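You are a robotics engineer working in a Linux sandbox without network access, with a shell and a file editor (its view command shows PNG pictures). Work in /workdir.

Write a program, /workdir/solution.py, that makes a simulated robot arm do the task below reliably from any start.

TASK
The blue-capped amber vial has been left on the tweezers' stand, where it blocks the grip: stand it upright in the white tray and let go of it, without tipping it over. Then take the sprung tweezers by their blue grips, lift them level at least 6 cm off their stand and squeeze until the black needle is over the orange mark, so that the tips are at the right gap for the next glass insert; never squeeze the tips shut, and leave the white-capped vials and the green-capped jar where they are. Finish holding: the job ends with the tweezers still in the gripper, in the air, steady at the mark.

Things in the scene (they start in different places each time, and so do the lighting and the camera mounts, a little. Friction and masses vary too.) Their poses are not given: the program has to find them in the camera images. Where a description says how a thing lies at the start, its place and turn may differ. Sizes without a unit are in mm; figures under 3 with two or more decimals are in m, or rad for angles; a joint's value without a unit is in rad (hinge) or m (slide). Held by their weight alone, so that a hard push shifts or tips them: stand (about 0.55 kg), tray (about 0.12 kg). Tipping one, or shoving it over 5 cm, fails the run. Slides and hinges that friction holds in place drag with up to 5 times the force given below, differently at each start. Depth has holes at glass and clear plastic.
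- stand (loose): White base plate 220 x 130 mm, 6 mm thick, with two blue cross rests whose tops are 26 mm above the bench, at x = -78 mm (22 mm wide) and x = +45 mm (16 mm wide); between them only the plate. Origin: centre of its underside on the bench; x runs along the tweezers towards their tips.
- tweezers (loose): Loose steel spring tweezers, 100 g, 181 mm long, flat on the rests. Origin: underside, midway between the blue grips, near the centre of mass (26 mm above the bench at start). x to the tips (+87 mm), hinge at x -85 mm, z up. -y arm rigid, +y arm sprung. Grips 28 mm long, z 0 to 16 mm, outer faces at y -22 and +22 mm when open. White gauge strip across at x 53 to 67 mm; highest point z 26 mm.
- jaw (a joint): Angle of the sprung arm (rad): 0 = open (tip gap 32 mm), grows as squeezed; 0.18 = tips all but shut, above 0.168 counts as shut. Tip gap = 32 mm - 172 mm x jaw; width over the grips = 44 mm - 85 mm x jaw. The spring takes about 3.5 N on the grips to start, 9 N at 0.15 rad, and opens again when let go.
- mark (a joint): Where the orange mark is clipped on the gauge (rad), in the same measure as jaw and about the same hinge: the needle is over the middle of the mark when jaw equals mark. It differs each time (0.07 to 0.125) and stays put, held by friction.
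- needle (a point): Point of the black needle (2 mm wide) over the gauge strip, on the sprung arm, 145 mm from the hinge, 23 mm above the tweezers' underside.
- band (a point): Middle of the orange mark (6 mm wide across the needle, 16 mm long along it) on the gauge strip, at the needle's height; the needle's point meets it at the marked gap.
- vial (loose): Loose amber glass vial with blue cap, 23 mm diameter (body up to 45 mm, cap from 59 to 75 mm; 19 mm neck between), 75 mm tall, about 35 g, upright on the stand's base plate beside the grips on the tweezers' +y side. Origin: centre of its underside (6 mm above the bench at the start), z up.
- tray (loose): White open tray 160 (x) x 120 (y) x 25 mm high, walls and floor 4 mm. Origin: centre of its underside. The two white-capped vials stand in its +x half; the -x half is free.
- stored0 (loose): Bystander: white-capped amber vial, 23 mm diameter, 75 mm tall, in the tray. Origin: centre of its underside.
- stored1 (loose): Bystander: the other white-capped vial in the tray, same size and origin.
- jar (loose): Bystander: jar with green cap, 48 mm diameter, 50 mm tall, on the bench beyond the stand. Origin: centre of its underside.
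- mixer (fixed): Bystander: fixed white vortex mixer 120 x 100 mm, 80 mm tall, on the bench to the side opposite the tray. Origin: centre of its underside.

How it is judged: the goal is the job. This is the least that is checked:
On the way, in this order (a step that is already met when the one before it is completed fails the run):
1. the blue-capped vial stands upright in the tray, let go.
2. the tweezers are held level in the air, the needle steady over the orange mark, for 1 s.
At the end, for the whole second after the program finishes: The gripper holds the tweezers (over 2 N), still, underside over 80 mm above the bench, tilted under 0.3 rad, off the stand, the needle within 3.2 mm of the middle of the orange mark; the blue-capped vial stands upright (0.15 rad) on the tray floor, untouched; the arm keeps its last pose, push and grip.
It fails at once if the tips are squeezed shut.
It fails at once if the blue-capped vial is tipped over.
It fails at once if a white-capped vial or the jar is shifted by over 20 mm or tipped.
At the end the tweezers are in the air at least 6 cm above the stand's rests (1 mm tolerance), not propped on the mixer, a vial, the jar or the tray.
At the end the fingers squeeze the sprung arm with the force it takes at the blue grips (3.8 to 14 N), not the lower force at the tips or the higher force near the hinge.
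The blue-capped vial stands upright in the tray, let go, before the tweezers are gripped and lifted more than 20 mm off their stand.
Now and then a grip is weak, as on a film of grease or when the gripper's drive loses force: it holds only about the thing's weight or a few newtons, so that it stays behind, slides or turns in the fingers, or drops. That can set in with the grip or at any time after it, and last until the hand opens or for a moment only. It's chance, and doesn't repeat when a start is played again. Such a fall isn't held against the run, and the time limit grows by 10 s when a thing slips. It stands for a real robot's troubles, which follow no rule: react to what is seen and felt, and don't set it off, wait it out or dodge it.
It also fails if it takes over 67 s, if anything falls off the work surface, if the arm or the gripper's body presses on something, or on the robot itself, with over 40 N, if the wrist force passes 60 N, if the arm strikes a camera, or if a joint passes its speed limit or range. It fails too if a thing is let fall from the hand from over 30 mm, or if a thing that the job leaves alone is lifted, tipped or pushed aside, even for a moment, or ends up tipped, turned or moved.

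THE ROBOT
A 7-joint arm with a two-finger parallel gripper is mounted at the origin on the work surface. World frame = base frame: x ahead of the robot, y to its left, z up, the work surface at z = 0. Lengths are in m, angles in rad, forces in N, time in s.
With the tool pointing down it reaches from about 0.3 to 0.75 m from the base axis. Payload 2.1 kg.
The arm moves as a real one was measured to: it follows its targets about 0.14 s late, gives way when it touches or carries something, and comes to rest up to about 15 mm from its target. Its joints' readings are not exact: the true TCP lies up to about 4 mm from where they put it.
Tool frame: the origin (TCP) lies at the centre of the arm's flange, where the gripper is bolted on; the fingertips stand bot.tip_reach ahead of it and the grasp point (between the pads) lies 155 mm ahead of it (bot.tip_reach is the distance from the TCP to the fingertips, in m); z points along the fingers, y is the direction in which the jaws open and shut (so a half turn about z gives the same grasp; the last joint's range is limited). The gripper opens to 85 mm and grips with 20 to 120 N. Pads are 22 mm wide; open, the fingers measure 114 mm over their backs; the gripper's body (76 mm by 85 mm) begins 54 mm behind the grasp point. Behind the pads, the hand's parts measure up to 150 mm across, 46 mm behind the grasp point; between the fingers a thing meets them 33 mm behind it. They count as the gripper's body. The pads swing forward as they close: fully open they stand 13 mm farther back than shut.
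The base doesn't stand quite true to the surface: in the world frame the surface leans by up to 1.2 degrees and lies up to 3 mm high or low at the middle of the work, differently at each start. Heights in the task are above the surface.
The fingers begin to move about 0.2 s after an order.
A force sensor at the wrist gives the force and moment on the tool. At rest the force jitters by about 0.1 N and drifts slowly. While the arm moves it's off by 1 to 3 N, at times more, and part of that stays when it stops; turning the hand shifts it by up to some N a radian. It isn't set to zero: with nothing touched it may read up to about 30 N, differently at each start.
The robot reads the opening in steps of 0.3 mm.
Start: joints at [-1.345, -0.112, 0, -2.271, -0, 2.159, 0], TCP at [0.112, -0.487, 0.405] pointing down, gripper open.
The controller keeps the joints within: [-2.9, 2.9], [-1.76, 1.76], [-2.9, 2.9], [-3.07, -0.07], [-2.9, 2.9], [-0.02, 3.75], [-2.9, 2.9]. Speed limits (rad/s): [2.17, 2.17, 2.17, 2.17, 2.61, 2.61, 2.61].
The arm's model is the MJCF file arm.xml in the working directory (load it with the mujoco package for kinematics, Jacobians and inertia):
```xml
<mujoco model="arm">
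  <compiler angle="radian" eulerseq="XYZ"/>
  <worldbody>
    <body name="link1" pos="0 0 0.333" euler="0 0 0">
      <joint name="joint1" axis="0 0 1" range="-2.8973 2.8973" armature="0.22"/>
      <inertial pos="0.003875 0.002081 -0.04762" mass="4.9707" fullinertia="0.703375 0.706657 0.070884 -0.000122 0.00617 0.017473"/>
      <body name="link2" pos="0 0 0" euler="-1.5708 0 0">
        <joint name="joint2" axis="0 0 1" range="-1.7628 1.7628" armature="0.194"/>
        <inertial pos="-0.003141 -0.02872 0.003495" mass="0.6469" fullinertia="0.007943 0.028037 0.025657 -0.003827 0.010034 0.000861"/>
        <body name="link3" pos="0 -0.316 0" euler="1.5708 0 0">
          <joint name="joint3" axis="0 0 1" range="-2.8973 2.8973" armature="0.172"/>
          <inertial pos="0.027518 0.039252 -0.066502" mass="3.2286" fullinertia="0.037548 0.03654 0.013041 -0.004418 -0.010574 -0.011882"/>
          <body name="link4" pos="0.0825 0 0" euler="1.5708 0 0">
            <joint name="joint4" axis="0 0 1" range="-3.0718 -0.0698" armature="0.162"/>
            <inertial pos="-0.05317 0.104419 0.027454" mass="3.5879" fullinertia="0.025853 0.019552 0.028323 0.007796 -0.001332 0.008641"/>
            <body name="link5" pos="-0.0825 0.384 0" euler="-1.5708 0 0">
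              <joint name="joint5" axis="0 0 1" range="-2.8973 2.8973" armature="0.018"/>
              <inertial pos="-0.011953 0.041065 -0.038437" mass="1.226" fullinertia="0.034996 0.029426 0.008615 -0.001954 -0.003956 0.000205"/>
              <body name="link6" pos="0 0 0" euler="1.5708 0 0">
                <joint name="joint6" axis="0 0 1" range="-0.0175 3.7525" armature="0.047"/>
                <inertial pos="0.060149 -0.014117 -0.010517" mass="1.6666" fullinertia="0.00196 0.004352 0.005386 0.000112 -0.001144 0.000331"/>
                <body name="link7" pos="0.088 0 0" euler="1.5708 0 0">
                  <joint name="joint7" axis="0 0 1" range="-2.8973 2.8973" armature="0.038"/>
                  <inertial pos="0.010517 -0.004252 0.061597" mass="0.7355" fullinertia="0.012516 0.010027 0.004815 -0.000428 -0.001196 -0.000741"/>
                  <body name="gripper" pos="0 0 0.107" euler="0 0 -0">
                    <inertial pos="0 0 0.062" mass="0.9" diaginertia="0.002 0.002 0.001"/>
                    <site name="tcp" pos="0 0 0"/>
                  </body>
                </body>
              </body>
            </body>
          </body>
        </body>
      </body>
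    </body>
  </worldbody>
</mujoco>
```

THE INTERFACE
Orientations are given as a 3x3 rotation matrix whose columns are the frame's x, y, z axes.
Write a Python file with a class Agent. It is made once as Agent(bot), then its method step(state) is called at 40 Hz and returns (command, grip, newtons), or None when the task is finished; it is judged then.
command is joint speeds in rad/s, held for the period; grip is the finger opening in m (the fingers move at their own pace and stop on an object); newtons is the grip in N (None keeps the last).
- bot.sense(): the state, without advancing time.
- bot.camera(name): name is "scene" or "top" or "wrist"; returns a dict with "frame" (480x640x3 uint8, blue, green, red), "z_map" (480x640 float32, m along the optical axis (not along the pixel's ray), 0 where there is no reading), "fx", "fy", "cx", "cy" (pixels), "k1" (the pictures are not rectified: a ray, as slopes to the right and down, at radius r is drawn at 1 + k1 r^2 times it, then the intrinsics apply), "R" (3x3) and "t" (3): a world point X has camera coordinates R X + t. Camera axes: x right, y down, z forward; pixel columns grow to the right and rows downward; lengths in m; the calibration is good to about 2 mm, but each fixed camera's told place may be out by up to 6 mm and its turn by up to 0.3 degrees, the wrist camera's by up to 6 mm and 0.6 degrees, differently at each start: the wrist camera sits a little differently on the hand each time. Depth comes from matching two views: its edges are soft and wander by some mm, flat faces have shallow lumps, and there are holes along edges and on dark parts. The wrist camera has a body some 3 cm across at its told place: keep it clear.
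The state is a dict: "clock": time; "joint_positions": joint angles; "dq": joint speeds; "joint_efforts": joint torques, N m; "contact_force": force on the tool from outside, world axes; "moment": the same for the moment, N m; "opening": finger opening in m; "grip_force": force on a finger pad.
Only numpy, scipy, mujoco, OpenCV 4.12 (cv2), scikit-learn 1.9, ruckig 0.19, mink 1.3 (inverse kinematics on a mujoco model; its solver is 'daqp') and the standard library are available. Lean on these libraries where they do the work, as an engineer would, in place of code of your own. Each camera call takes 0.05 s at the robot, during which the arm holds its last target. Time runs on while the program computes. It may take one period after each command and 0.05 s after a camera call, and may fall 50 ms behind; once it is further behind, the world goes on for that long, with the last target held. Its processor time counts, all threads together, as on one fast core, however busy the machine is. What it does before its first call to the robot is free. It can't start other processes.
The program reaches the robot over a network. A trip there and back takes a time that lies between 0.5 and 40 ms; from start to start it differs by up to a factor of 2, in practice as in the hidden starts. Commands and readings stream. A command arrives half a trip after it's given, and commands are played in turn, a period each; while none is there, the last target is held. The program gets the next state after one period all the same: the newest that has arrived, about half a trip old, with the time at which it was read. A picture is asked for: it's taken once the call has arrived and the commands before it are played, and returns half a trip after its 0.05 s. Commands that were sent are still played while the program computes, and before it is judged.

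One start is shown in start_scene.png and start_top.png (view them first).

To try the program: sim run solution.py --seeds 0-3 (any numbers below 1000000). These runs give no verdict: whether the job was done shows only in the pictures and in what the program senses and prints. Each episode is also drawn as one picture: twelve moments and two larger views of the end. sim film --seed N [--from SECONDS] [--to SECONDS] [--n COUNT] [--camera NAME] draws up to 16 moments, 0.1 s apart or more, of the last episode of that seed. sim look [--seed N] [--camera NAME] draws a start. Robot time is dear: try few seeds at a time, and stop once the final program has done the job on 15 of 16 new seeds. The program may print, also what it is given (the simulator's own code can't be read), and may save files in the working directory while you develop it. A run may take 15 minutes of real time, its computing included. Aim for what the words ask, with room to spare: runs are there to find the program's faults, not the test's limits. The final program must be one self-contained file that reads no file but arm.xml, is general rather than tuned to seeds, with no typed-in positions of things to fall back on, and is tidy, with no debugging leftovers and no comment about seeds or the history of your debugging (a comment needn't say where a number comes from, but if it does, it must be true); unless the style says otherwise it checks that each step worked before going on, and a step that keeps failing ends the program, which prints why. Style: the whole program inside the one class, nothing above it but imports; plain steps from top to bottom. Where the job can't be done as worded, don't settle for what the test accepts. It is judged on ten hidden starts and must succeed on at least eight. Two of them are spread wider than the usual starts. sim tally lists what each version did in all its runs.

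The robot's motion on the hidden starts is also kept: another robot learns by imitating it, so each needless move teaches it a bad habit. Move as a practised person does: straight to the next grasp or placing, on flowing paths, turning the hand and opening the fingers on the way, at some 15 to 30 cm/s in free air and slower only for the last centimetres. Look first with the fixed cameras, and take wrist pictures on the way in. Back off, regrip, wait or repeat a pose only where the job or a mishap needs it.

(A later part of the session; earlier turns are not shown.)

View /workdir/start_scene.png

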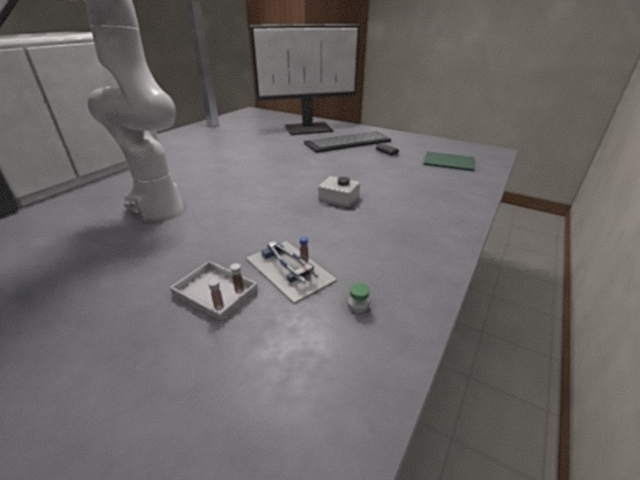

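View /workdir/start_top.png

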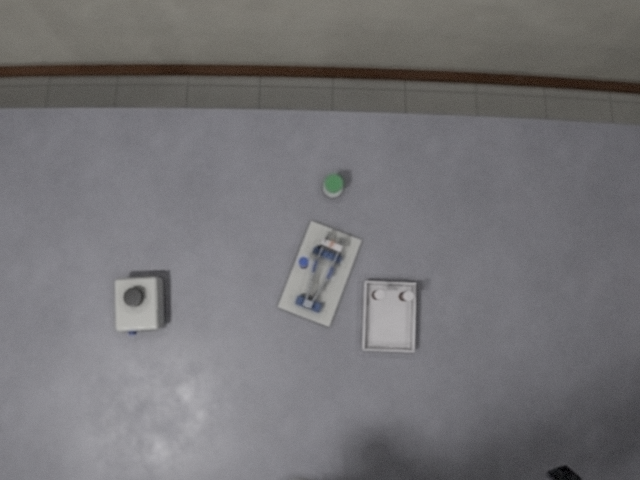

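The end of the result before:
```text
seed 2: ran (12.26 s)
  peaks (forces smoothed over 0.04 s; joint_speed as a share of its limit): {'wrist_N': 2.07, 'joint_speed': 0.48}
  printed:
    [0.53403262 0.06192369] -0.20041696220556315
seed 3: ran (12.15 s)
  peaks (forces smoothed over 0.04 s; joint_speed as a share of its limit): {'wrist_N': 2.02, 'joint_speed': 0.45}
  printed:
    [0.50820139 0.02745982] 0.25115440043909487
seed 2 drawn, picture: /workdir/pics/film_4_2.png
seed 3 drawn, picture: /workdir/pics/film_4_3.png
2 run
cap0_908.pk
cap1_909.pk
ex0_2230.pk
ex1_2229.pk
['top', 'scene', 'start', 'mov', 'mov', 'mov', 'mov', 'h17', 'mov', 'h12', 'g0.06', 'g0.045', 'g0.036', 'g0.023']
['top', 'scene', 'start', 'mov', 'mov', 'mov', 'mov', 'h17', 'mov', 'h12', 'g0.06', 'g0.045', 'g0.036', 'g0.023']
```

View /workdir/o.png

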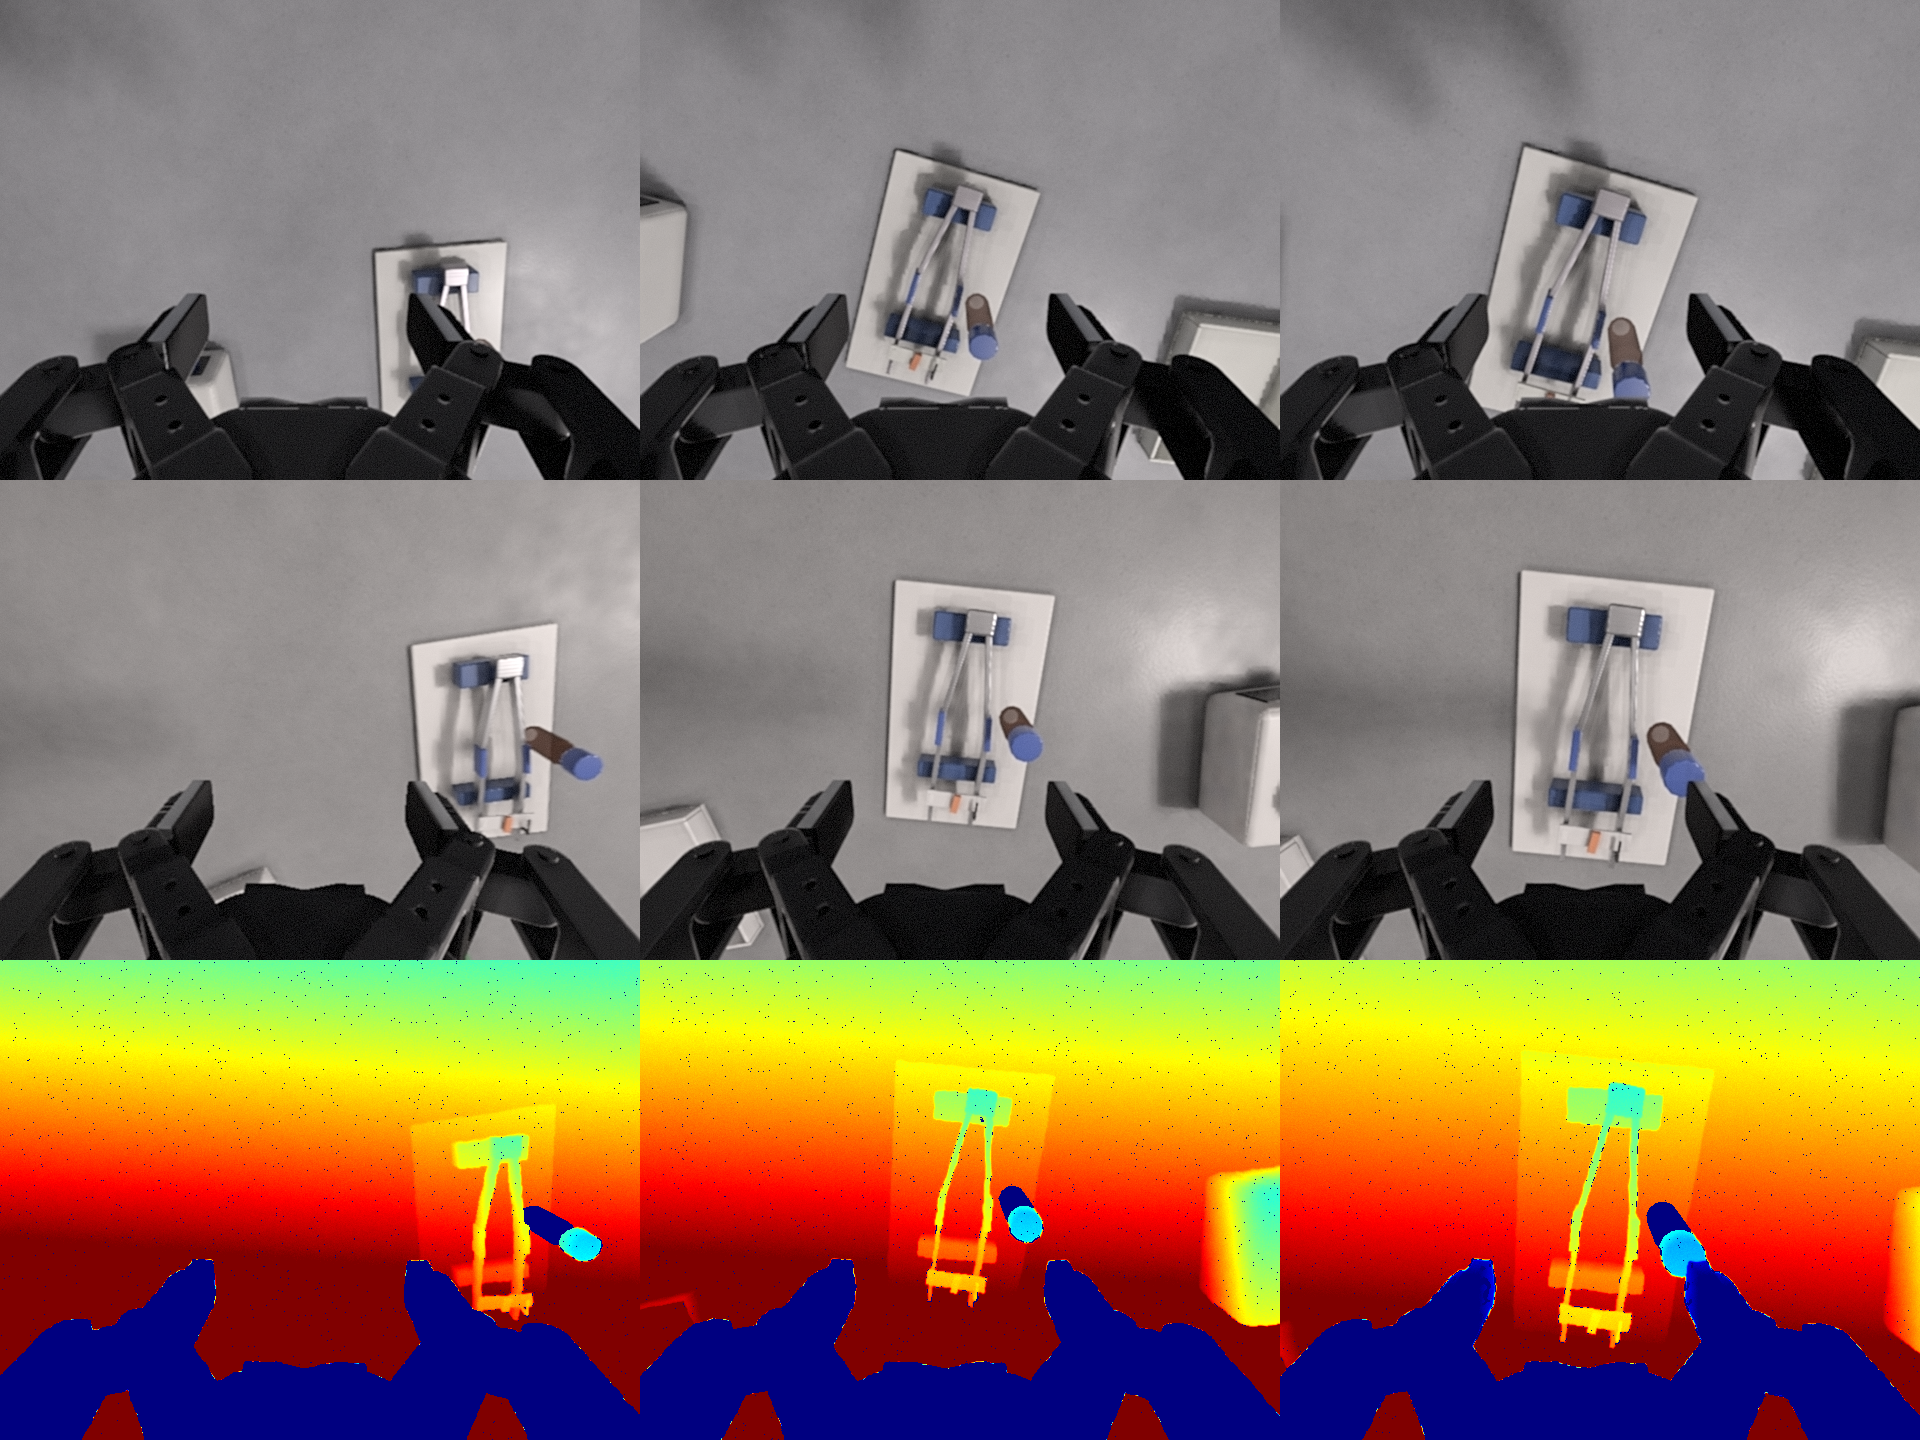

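```bash
cd /workdir; cat > a.py <<'E'
import pickle,glob,cv2,numpy as np,mujoco
np.set_printoptions(precision=1,suppress=True,linewidth=200)
m=mujoco.MjModel.from_xml_path('arm.xml');D=mujoco.MjData(m)
def fk(q):
    D.qpos[:]=q;mujoco.mj_kinematics(m,D);R=D.site_xmat[0].reshape(3,3).copy();return D.site_xpos[0]+R[:,2]*.155,R
for f in sorted(glob.glob('d/ex*')):
    log,p=pickle.load(open(f,'rb'))
    for i in list(range(0,len(log),8)):
        st,q,v,g=log[i];a,R=fk(st['joint_positions'])
        print(i,'%.3f'%st['clock'],(a-log[max(i-7,0)][2][:3])*1000,(st['joint_positions']-log[max(i-7,0)][1])*1000,st['contact_force']-log[0][0]['contact_force'],'%.1f %.1f %.2f'%(g*1000,st['opening']*1000,st['grip_force']))
    print()
c=p[9]
a=cv2.resize(c['frame'][110:400,250:420],None,fx=4,fy=4,interpolation=cv2.INTER_CUBIC)
b=cv2.resize(p[7]['frame'][90:380,250:420],None,fx=4,fy=4,interpolation=cv2.INTER_CUBIC)
e=cv2.resize(p[12]['frame'][130:420,230:400],None,fx=4,fy=4,interpolation=cv2.INTER_CUBIC)
cv2.imwrite('o.png',np.hstack([a,b,e]))
E
python a.py
```

View /workdir/o.png

```text
0 0.000 [-0. -0.  0.] [-0.1 -0.2  0.  -0.3  0.   0.4 -0. ] [0. 0. 0.] 85.0 85.3 0.00
8 0.358 [-0. -0.  0.] [-0.1 -0.1  0.  -0.2  0.   0.3  0. ] [-0.  -0.1 -0.1] 85.0 85.3 0.00
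16 0.558 [-0.6 -1.2 -0.5] [-2.5  4.5  0.7  4.2  0.  -1.2  2.5] [-0.5 -0.5  0.5] 85.0 84.9 0.00
24 0.758 [ 0.7 -3.6 -3.8] [-2.4 23.3  2.1 18.5  0.  -7.4  8.5] [-1.1 -0.8 -0.5] 85.0 84.9 0.00
32 0.958 [ 3.2 -5.6 -6.4] [ -0.6  41.3   3.8  32.5   0.  -13.1  11.2] [-0.5 -0.5 -0.7] 85.0 84.9 0.00
40 1.158 [ 5.9 -5.9 -6. ] [  1.5  47.7   6.3  38.8   0.  -16.1  14.3] [ 0.2  0.2 -0.8] 85.0 84.9 0.00
48 1.358 [ 8.3 -4.4 -5.1] [  3.8  49.4   9.5  40.2   0.  -17.   18.8] [-0.9 -2.   1.3] 85.0 84.9 0.00
56 1.558 [ 9.9 -2.1 -4.5] [  5.8  49.3  12.8  38.5   0.  -15.   23.6] [-0.8 -2.2 -1.4] 85.0 84.9 0.00
64 1.758 [ 9.9  0.5 -4. ] [  6.5  45.1  14.6  33.6   0.  -10.7  22.9] [ 0.5 -1.3  1. ] 85.0 84.9 0.00
72 1.958 [ 7.6  2.7 -2.3] [ 4.5 30.4 14.8 23.6  0.  -7.3 13.5] [ 1.7 -2.4 -1. ] 85.0 84.9 0.00
80 2.217 [ 6.1 16.8  0.6] [32.6 -4.9 14.8 -3.4  0.   1.4  9.4] [-0.3  0.2  0.2] 85.0 84.9 0.00
88 2.417 [-7.1  5.6  2.7] [ -3.7 -36.7  14.8 -30.6   0.    3.4  15.2] [-1.3 -1.2  2.2] 85.0 84.9 0.00
96 2.667 [-5.6  8.1  1.7] [  3.1 -25.7  14.8 -24.1   0.    4.2  21. ] [ 0.7  0.4 -3. ] 85.0 84.9 0.00
104 2.925 [-2.4 10.3 -0. ] [  7.3  -8.5  14.8 -10.4   0.    3.5  16.3] [-0.   0.5 -1.2] 85.0 84.9 0.00
112 3.125 [-6.8  2.5 -0.4] [ -9.2 -17.3  14.8 -22.1   0.    3.8  18.8] [-1.5  0.3 -1.1] 85.0 84.9 0.00
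120 3.375 [-5.3  2.3 -1.1] [ -9.8 -11.8  14.8 -18.1   0.    5.8  17.9] [-0.4 -0.1 -0.8] 85.0 84.9 0.00
128 3.575 [-5.5  0.3 -1.3] [-13.7 -12.1  14.8 -19.3   0.    6.8  17.1] [-0.6  0.2 -0.3] 85.0 84.9 0.00
136 3.775 [-5.  -0.2 -1.2] [-14.2 -11.3  14.4 -18.2   0.    6.9  15.2] [-0.5 -0.2 -0.6] 85.0 84.9 0.00
144 3.975 [-5.  -0.3 -1.2] [-14.2 -11.3  14.  -18.1   0.    6.9  14.5] [-0.6 -0.1 -0.6] 85.0 84.9 0.00
152 4.175 [-5.  -0.4 -1.2] [-14.2 -11.3  14.  -18.1   0.    6.9  14.5] [-0.7 -0.1 -0.6] 85.0 84.9 0.00
160 4.375 [-5.  -0.4 -1.2] [-14.2 -11.3  14.  -18.1   0.    6.9  14.5] [-0.7 -0.1 -0.6] 85.0 84.9 0.00
168 4.625 [-5.1 -0.4 -1.3] [-14.2 -11.1  14.  -18.1   0.    6.6  14.4] [-0.8  0.2 -0.1] 85.0 84.9 0.00
176 4.825 [-3.9 -0.3  1.4] [-14.2 -12.3  14.  -11.2   0.   -2.2  14.4] [-0.8  0.6  0. ] 85.0 84.9 0.00
184 5.083 [-0.6  0.   0.7] [-14.2  -1.2  14.    1.7   0.   -6.5  14.4] [ 0.3 -0.9 -0.2] 85.0 84.9 0.00
192 5.283 [-0.2  0.2  0.4] [-14.2   2.3  13.9   6.9   0.  -12.3  14.4] [-0.2 -0.4 -1.7] 85.0 84.9 0.00
200 5.483 [-0.3  0.1 -1.7] [-14.2   7.5  13.9   7.9   0.  -10.5  14.3] [-0.2 -0.4 -0.1] 85.0 84.9 0.00
208 5.683 [-0.1  0.1 -1.6] [-14.2   7.5  13.9   7.9   0.   -9.8  14.3] [-0.1 -0.3 -0.5] 85.0 84.9 0.00
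216 5.883 [-0.1  0.2 -1.6] [-14.2   7.5  13.9   7.9   0.   -9.8  14.3] [-0.1 -0.3 -0.5] 85.0 84.9 0.00
224 6.083 [-0.1  0.1 -1.6] [-14.2   7.5  13.9   7.9   0.   -9.8  14.3] [-0.2 -0.3 -0.6] 60.0 84.9 0.00
232 6.333 [-0.1  0.2 -1.6] [-14.2   7.5  13.9   7.9   0.   -9.8  14.3] [-0.1 -0.4 -0.5] 60.0 84.9 0.00
240 6.533 [-0.1  0.1 -1.6] [-14.2   7.5  13.9   7.9   0.   -9.7  14.3] [-0.2 -0.3 -0.5] 60.0 60.6 0.00
248 6.733 [-0.1  0.2 -1.6] [-14.2   7.5  13.9   7.9   0.   -9.7  14.3] [-0.1 -0.2 -0.4] 45.0 59.9 0.00
256 6.992 [-0.1  0.2 -1.6] [-14.2   7.5  13.9   7.9   0.   -9.7  14.3] [-0.1 -0.3 -0.4] 45.0 59.9 0.00
264 7.192 [-0.1  0.2 -1.6] [-14.2   7.5  13.9   7.9   0.   -9.7  14.3] [-0.3 -0.3 -0.4] 45.0 44.9 0.00
272 7.392 [-0.1  0.2 -1.6] [-14.2   7.5  13.9   7.9   0.   -9.7  14.3] [-0.2 -0.3 -0.4] 36.0 44.9 0.00
280 7.642 [-0.1  0.2 -1.6] [-14.2   7.5  13.9   7.9   0.   -9.7  14.3] [-0.3 -0.3 -0.5] 36.0 44.9 0.00
288 7.842 [-0.1  0.1 -1.6] [-14.2   7.5  13.9   7.9   0.   -9.7  14.3] [-0.2 -0.3 -0.5] 36.0 35.8 0.00
296 8.042 [-0.1  0.1 -1.6] [-14.2   7.5  13.9   7.9   0.   -9.6  14.3] [-0.2 -0.3 -0.4] 23.0 35.8 0.00
304 8.300 [-0.1  0.2 -1.6] [-14.2   7.5  13.9   7.9   0.   -9.6  14.3] [-0.2 -0.3 -0.4] 23.0 35.8 0.00
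312 8.500 [-0.1  0.2 -1.6] [-14.2   7.5  13.9   7.9   0.   -9.7  14.3] [-0.3 -0.4 -0.5] 23.0 23.0 0.00
320 8.700 [-0.1  0.1 -1.6] [-14.2   7.5  13.9   7.9   0.   -9.7  14.3] [-0.2 -0.3 -0.6] 23.0 23.0 0.00
328 8.950 [-0.3  0.1 -1.6] [-14.2   6.7  13.8   6.8   0.   -8.9  14.3] [-0.2 -0.2 -0.4] 23.0 23.0 0.00
336 9.150 [-2.8  0.1 -1.5] [-13.9   0.1  13.8  -2.5   0.   -5.7  14.5] [-0.2 -0.2 -0.5] 23.0 23.0 0.00
344 9.350 [-2.8  0.1 -1.5] [-13.9   0.1  13.7  -2.5   0.   -5.7  14.4] [-0.3 -0.2 -0.5] 23.0 23.0 0.00
352 9.550 [-2.8  0.1 -1.5] [-13.9   0.1  13.7  -2.5   0.   -5.7  14.4] [-0.3 -0.3 -0.4] 23.0 23.0 0.00
360 9.750 [-2.9 -0.8 -1.5] [-15.6  -0.3  13.7  -3.    0.   -5.5   9.2] [-0.  -0.2 -0.2] 23.0 23.0 0.00
368 9.950 [-3.  -0.  -1.5] [-14.1  -0.3  13.7  -3.1   0.   -5.4   8.6] [-0.4 -0.3 -0.3] 23.0 23.0 0.00
376 10.150 [-2.9 -0.2 -1.5] [-14.1  -0.3  13.4  -3.1   0.   -5.4   8.6] [-0.4 -0.2 -0.4] 23.0 23.0 0.00
384 10.350 [-2.9 -0.2 -1.8] [-14.1   0.3  13.3  -3.2   0.   -4.7   8.6] [-0.4 -0.3 -0.4] 23.0 23.0 0.00
392 10.550 [-2.9 -0.2 -4.5] [-14.1   5.9  13.3  -4.4   0.    2.    8.6] [-0.4 -0.3 -0.4] 23.0 23.0 0.00
400 10.750 [-2.9 -0.2 -4.5] [-14.1   5.9  13.3  -4.3   0.    2.    8.6] [-0.3 -0.3 -0.5] 23.0 23.0 0.00

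0 0.000 [-0. -0.  0.] [-0.  -0.2  0.  -0.3  0.   0.4 -0. ] [0. 0. 0.] 85.0 85.3 0.00
8 0.367 [-0. -0.  0.] [-0.1 -0.1  0.  -0.2  0.   0.3  0. ] [-0.1 -0.1  0. ] 85.0 85.3 0.00
16 0.567 [-0.9 -1.4 -0.4] [-2.9  4.9  0.6  4.7  0.  -1.2  0.3] [-0.3  0.1  0.3] 85.0 84.9 0.00
24 0.767 [-0.3 -4.4 -3.8] [-4.3 24.9  1.6 20.3  0.  -7.6  1.2] [-0.3 -1.4 -0.4] 85.0 84.9 0.00
32 0.967 [ 1.8 -7.  -6.3] [ -3.8  44.1   3.3  35.8   0.  -13.9   1.1] [-0.9 -0.8  1.8] 85.0 84.9 0.00
40 1.167 [ 3.9 -7.9 -5.8] [ -3.4  51.5   5.6  43.2   0.  -17.2  -5.2] [-1.  -1.3  0.3] 85.0 84.9 0.00
48 1.367 [ 5.6 -7.2 -4.7] [ -3.7  53.4   8.4  44.8   0.  -18.1 -10.4] [-0.8 -1.4 -2.1] 85.0 84.9 0.00
56 1.567 [ 7.2 -5.1 -4. ] [ -3.5  52.1  12.   42.1   0.  -15.8  -7.4] [-1.1  0.5  0.1] 85.0 84.9 0.00
64 1.767 [ 7.3 -2.5 -3.4] [ -3.8  44.9  14.   34.8   0.  -11.2  -5. ] [ 1.  -1.7 -1. ] 85.0 84.9 0.00
72 1.967 [ 4.5  0.5 -0.5] [-4.7 20.4 14.3 19.2  0.  -8.9 -4.9] [0.3 1.1 0. ] 85.0 84.9 0.00
80 2.225 [ 2.7 16.6  0.9] [ 28.9 -14.   14.3 -12.1   0.    4.2   8.2] [-0.3  1.9 -1.2] 85.0 84.9 0.00
88 2.425 [-10.    2.    3.6] [-12.2 -44.2  14.3 -37.1   0.    3.7 -12.8] [-1.2  1.1  0.8] 85.0 84.9 0.00
96 2.692 [-6.4  5.6  1.5] [ -2.3 -24.1  14.3 -24.    0.    4.4  -8.5] [-0.7 -0.5 -0.9] 85.0 84.9 0.00
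104 2.950 [-2.9  7.8  0.3] [  1.8  -9.6  14.3 -12.    0.    6.   -8.9] [0.4 0.6 0.3] 85.0 84.9 0.00
112 3.150 [-6.7  0.6 -0.6] [-12.2 -18.9  14.3 -27.2   0.   12.   -3.5] [ 0.8 -0.2  0.6] 85.0 84.9 0.00
120 3.417 [-3.8  1.7 -1.9] [-10.7  -9.8  14.3 -20.7   0.   17.4   1.5] [0.3 0.4 0. ] 85.0 84.9 0.00
128 3.617 [-3.9 -0.5 -2.1] [-14.7 -11.2  14.2 -23.3   0.   19.7   3.6] [ 0.1 -0.2  0.4] 85.0 84.9 0.00
136 3.817 [-3.4 -0.8 -1.9] [-14.9 -10.2  13.9 -21.6   0.   19.1   3.8] [-0.2  0.1  0.5] 85.0 84.9 0.00
144 4.017 [-3.3 -1.  -1.9] [-14.9 -10.2  13.5 -21.4   0.   19.    3.8] [-0.1  0.   0.2] 85.0 84.9 0.00
152 4.217 [-3.3 -1.  -1.9] [-14.9 -10.2  13.5 -21.4   0.   18.9   3.8] [0.1 0.1 0.3] 85.0 84.9 0.00
160 4.417 [-3.3 -1.  -1.9] [-14.9 -10.2  13.5 -21.4   0.   18.9   3.8] [ 0.1 -0.   0.5] 85.0 84.9 0.00
168 4.675 [-3.4 -1.  -1.9] [-14.9 -10.1  13.5 -21.3   0.   18.7   3.8] [ 0.  -0.   0.8] 85.0 84.9 0.00
176 4.875 [-4.2 -1.   1. ] [-14.9 -13.   13.5 -14.6   0.    1.7   3.8] [ 0.4 -0.2  0.9] 85.0 84.9 0.00
184 5.142 [-1.5 -0.6  0.8] [-14.9  -3.2  13.5  -0.9   0.   -6.6   3.8] [-0.5 -0.6 -0. ] 85.0 84.9 0.00
192 5.342 [-0.2 -0.4  0.7] [-14.9   1.6  13.4   6.7   0.  -12.7   3.8] [-0.1  0.2 -0.7] 85.0 84.9 0.00
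200 5.542 [-0.4 -0.4 -2. ] [-14.9   7.8  13.4   7.7   0.  -10.    3.8] [-0.6  0.   0.2] 85.0 84.9 0.00
208 5.742 [-0.2 -0.4 -1.9] [-14.8   7.8  13.4   7.7   0.   -9.2   3.8] [-0.1  0.1  0.3] 85.0 84.9 0.00
216 5.942 [-0.1 -0.4 -1.9] [-14.8   7.8  13.4   7.7   0.   -9.2   3.8] [-0.2  0.1  0.3] 85.0 84.9 0.00
224 6.142 [-0.1 -0.4 -1.9] [-14.8   7.8  13.4   7.7   0.   -9.2   3.8] [-0.2  0.1  0.3] 60.0 84.9 0.00
232 6.400 [-0.1 -0.4 -1.9] [-14.8   7.8  13.4   7.7   0.   -9.2   3.8] [-0.2 -0.   0.3] 60.0 84.9 0.00
240 6.600 [-0.1 -0.4 -1.9] [-14.8   7.8  13.4   7.7   0.   -9.1   3.8] [-0.4 -0.1  0.1] 60.0 60.6 0.00
248 6.800 [-0.1 -0.4 -1.9] [-14.8   7.8  13.4   7.7   0.   -9.1   3.8] [-0.   0.   0.2] 45.0 59.9 0.00
256 7.067 [-0.1 -0.4 -1.9] [-14.8   7.8  13.4   7.7   0.   -9.1   3.8] [-0.1 -0.   0.3] 45.0 59.9 0.00
264 7.267 [-0.1 -0.4 -1.9] [-14.8   7.8  13.4   7.7   0.   -9.1   3.8] [-0.2  0.   0.4] 45.0 44.9 0.00
272 7.467 [-0.1 -0.4 -1.9] [-14.8   7.8  13.4   7.7   0.   -9.    3.8] [-0.2  0.1  0.3] 36.0 44.9 0.00
280 7.725 [-0.1 -0.4 -1.9] [-14.8   7.8  13.4   7.7   0.   -9.    3.8] [-0.2  0.1  0.2] 36.0 44.9 0.00
288 7.925 [-0.1 -0.4 -1.9] [-14.8   7.8  13.4   7.7   0.   -9.    3.8] [-0.2  0.1  0.2] 36.0 35.8 0.00
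296 8.125 [-0.1 -0.4 -1.9] [-14.8   7.8  13.4   7.7   0.   -9.    3.8] [-0.1  0.2  0.3] 23.0 35.8 0.00
304 8.392 [-0.1 -0.4 -1.9] [-14.8   7.8  13.4   7.7   0.   -9.1   3.8] [-0.1  0.1  0.2] 23.0 35.8 0.00
312 8.592 [-0.1 -0.4 -1.9] [-14.8   7.8  13.4   7.7   0.   -9.    3.8] [-0.1  0.1  0.2] 23.0 23.0 0.00
320 8.792 [-0.1 -0.4 -1.9] [-14.8   7.8  13.4   7.7   0.   -9.    3.8] [-0.1  0.   0.3] 23.0 23.0 0.00
328 9.050 [-0.3 -0.4 -1.9] [-14.8   7.   13.3   6.6   0.   -8.4   3.9] [-0.1 -0.1  0.3] 23.0 23.0 0.00
336 9.250 [-2.9 -0.5 -1.9] [-14.2   0.5  13.   -3.1   0.   -4.9   4.4] [-0.1 -0.   0.1] 23.0 23.0 0.00
344 9.450 [-2.9 -0.5 -1.9] [-14.2   0.5  13.   -3.1   0.   -4.9   4.4] [-0.2 -0.   0. ] 23.0 23.0 0.00
352 9.650 [-2.9 -0.5 -1.9] [-14.2   0.5  13.   -3.1   0.   -4.9   4.4] [-0.1 -0.2  0.2] 23.0 23.0 0.00
360 9.850 [-3.1 -1.6 -1.9] [-16.1  -0.3  13.   -4.2   0.   -4.5  -0.5] [-0.1  0.2 -0.1] 23.0 23.0 0.00
368 10.050 [-3.2 -0.7 -1.9] [-14.3  -0.4  13.   -4.3   0.   -4.4  -1.1] [-0. -0. -0.] 23.0 23.0 0.00
376 10.250 [-3.2 -0.8 -1.9] [-14.3  -0.4  12.7  -4.3   0.   -4.4  -1.1] [-0.  -0.3 -0.3] 23.0 23.0 0.00
384 10.450 [-3.2 -0.9 -2.2] [-14.3   0.2  12.7  -4.4   0.   -3.7  -1.1] [-0.  -0.1 -0.3] 23.0 23.0 0.00
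392 10.650 [-3.  -0.9 -4.7] [-14.3   5.4  12.7  -5.1   0.    2.6  -1.1] [ 0.1 -0.1 -0.3] 23.0 23.0 0.00
400 10.850 [-2.9 -0.8 -4.7] [-14.3   5.4  12.7  -5.    0.    2.6  -1.1] [ 0.1 -0.1 -0.2] 23.0 23.0 0.00
```

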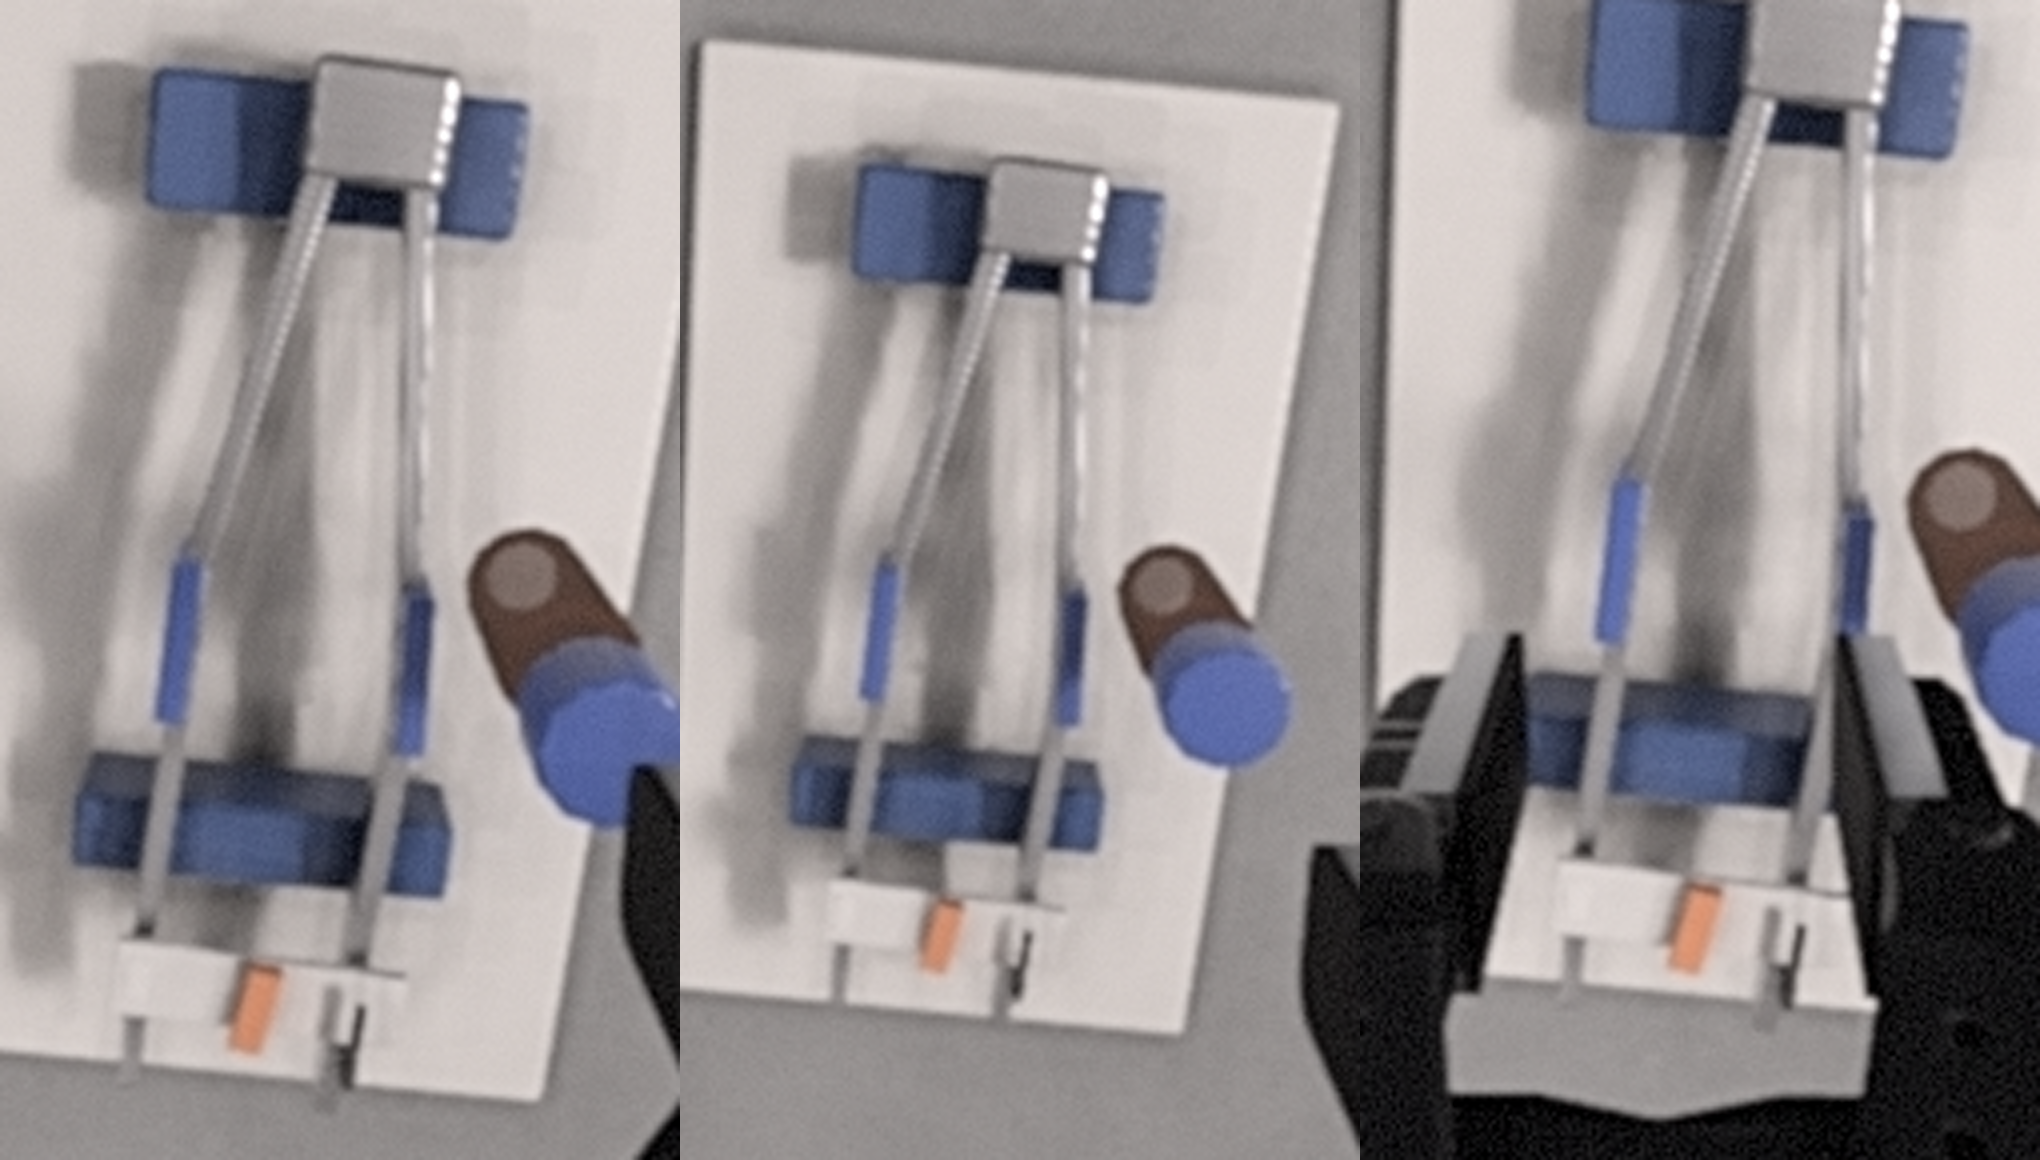

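```bash
cd /workdir; cat > lib.py <<'E'
import pickle,glob,cv2,numpy as np,mujoco
np.set_printoptions(precision=1,suppress=True,linewidth=200)
m=mujoco.MjModel.from_xml_path('arm.xml');D=mujoco.MjData(m)
def fk(q):
    D.qpos[:]=q;mujoco.mj_kinematics(m,D);R=D.site_xmat[0].reshape(3,3).copy();return D.site_xpos[0].copy(),R
def cloud(c):
    u,v=np.meshgrid(np.arange(640),np.arange(480));d=np.dstack([(u-c['cx'])/c['fx'],(v-c['cy'])/c['fy']]);r=d
    for i in range(4): r=d/(1+c['k1']*(r*r).sum(2,keepdims=True))
    return (np.dstack([r,np.ones((480,640))])*c['z_map'][...,None]-c['t'])@c['R']
E
cat > b.py <<'E'
from lib import *
S=[]
for f in sorted(glob.glob('d/cap*')):
    d=pickle.load(open(f,'rb'));S.append((d['wrist'],d['st']))
for f in sorted(glob.glob('d/ex*')):
    log,p=pickle.load(open(f,'rb'));S+=[(p[i],p[i]['st']) for i in (2,9,12)]
    for c in p[3:10]:
        P=cloud(c);fr=c['frame'].astype(float);b=(fr[...,0]>1.3*fr[...,2]+5)&(P[...,2]>.06)&(P[...,2]<.1)
        o=(fr[...,2]>1.5*fr[...,0])&(fr[...,2]>140)&(c['z_map']>0)
        if b.sum()>20:
            Q=P[b];zt=np.percentile(Q[:,2],70);Q=Q[Q[:,2]>zt-.002];print(c['tag'],Q.mean(0)*1000,len(Q),np.median(P[o],0)*1000 if o.any() else'',fr[o].mean(0)if o.any() else'')
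ims=[]
for c,st in S:
    t,R=fk(st['joint_positions']);P=(cloud(c)-t)@R*1000
    Q=P[(c['z_map']>0)&(P[...,2]<190)&(P[...,2]>100)]
    im=np.zeros((600,240*2,3),'u1')
    for q in Q:
        cv2.circle(im,(int(q[0]*4+120),int((q[2]-100)*4)),0,(255,255,0) if q[1]>0 else (0,255,255))
        cv2.circle(im,(int(q[1]*4+240),int((q[2]-100)*4+300)),0,(255,255,255))
    ims.append(im)
    out=[]
    for sg in(1,-1):
        A=Q[Q[:,1]*sg>0];zt=np.percentile(A[A[:,2]>140,2],99);A=A[(A[:,2]>zt-20)&(A[:,2]<zt-3)]
        out.append([np.percentile(A[:,0],10),np.median(A[A[:,0]>np.percentile(A[:,0],10)+4,1]),zt])
    print(np.array(out).ravel(),np.mean(out,0),st['opening'])
cv2.imwrite('o.png',np.vstack([np.hstack(ims[:4]),np.hstack(ims[4:])]))
E
python b.py
```

View /workdir/o.png

```text
mov [567.8  65.3  82.5] 234 [611.9  26.9  50.9] [102.5 117.  155.5]
mov [568.6  68.4  82.8] 463 [617.8  24.6  51.6] [104.7 125.6 177.1]
h17 [568.6  68.7  82.7] 504 [617.6  24.5  51.7] [103.3 124.  175.4]
mov [568.6  68.7  82.8] 524 [617.7  24.4  51.6] [102.4 123.5 175.3]
h12 [565.3  66.9  82.7] 531  
mov [552.7 109.   84.8] 542 [606.5  50.4  51.9] [113.9 137.8 193.3]
mov [552.6 110.1  84.2] 578 [605.7  51.   51.5] [114.5 138.6 194. ]
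mov [552.6 111.   84. ] 656 [605.5  51.1  51.1] [113.2 137.6 193.3]
h17 [552.2 111.   83.8] 676 [605.1  50.9  50.8] [114.  138.3 194.1]
mov [552.2 111.   83.8] 723 [604.7  51.   50.8] [112.8 137.3 193.4]
h12 [550.9 109.7  84. ] 954 [605.1  50.5  51. ] [110.6 136.5 195. ]
[ -0.9  51.8 183.9  -1.5 -60.1 184.3] [ -1.2  -4.1 184.1] 0.08526
[ -0.1  53.8 183.6  -3.6 -43.8 180.8] [ -1.9   5.  182.2] 0.08526
[ -4.2  48.1 179.4  -3.5 -56.6 183.9] [ -3.8  -4.3 181.7] 0.08526
[ -0.   49.9 187.1   6.4 -31.2 190. ] [  3.2   9.4 188.5] 0.084912
[ -8.2  18.2 185.7  -5.6 -27.  190. ] [ -6.9  -4.4 187.8] 0.035844
[ -1.7  52.3 182.1  -2.9 -48.2 176.6] [ -2.3   2.1 179.3] 0.08526
[  3.9  48.5 186.    5.  -52.  189.9] [  4.4  -1.7 188. ] 0.084912
[ -6.9  16.6 181.7  -3.7 -22.3 189.9] [ -5.3  -2.9 185.8] 0.035844
```

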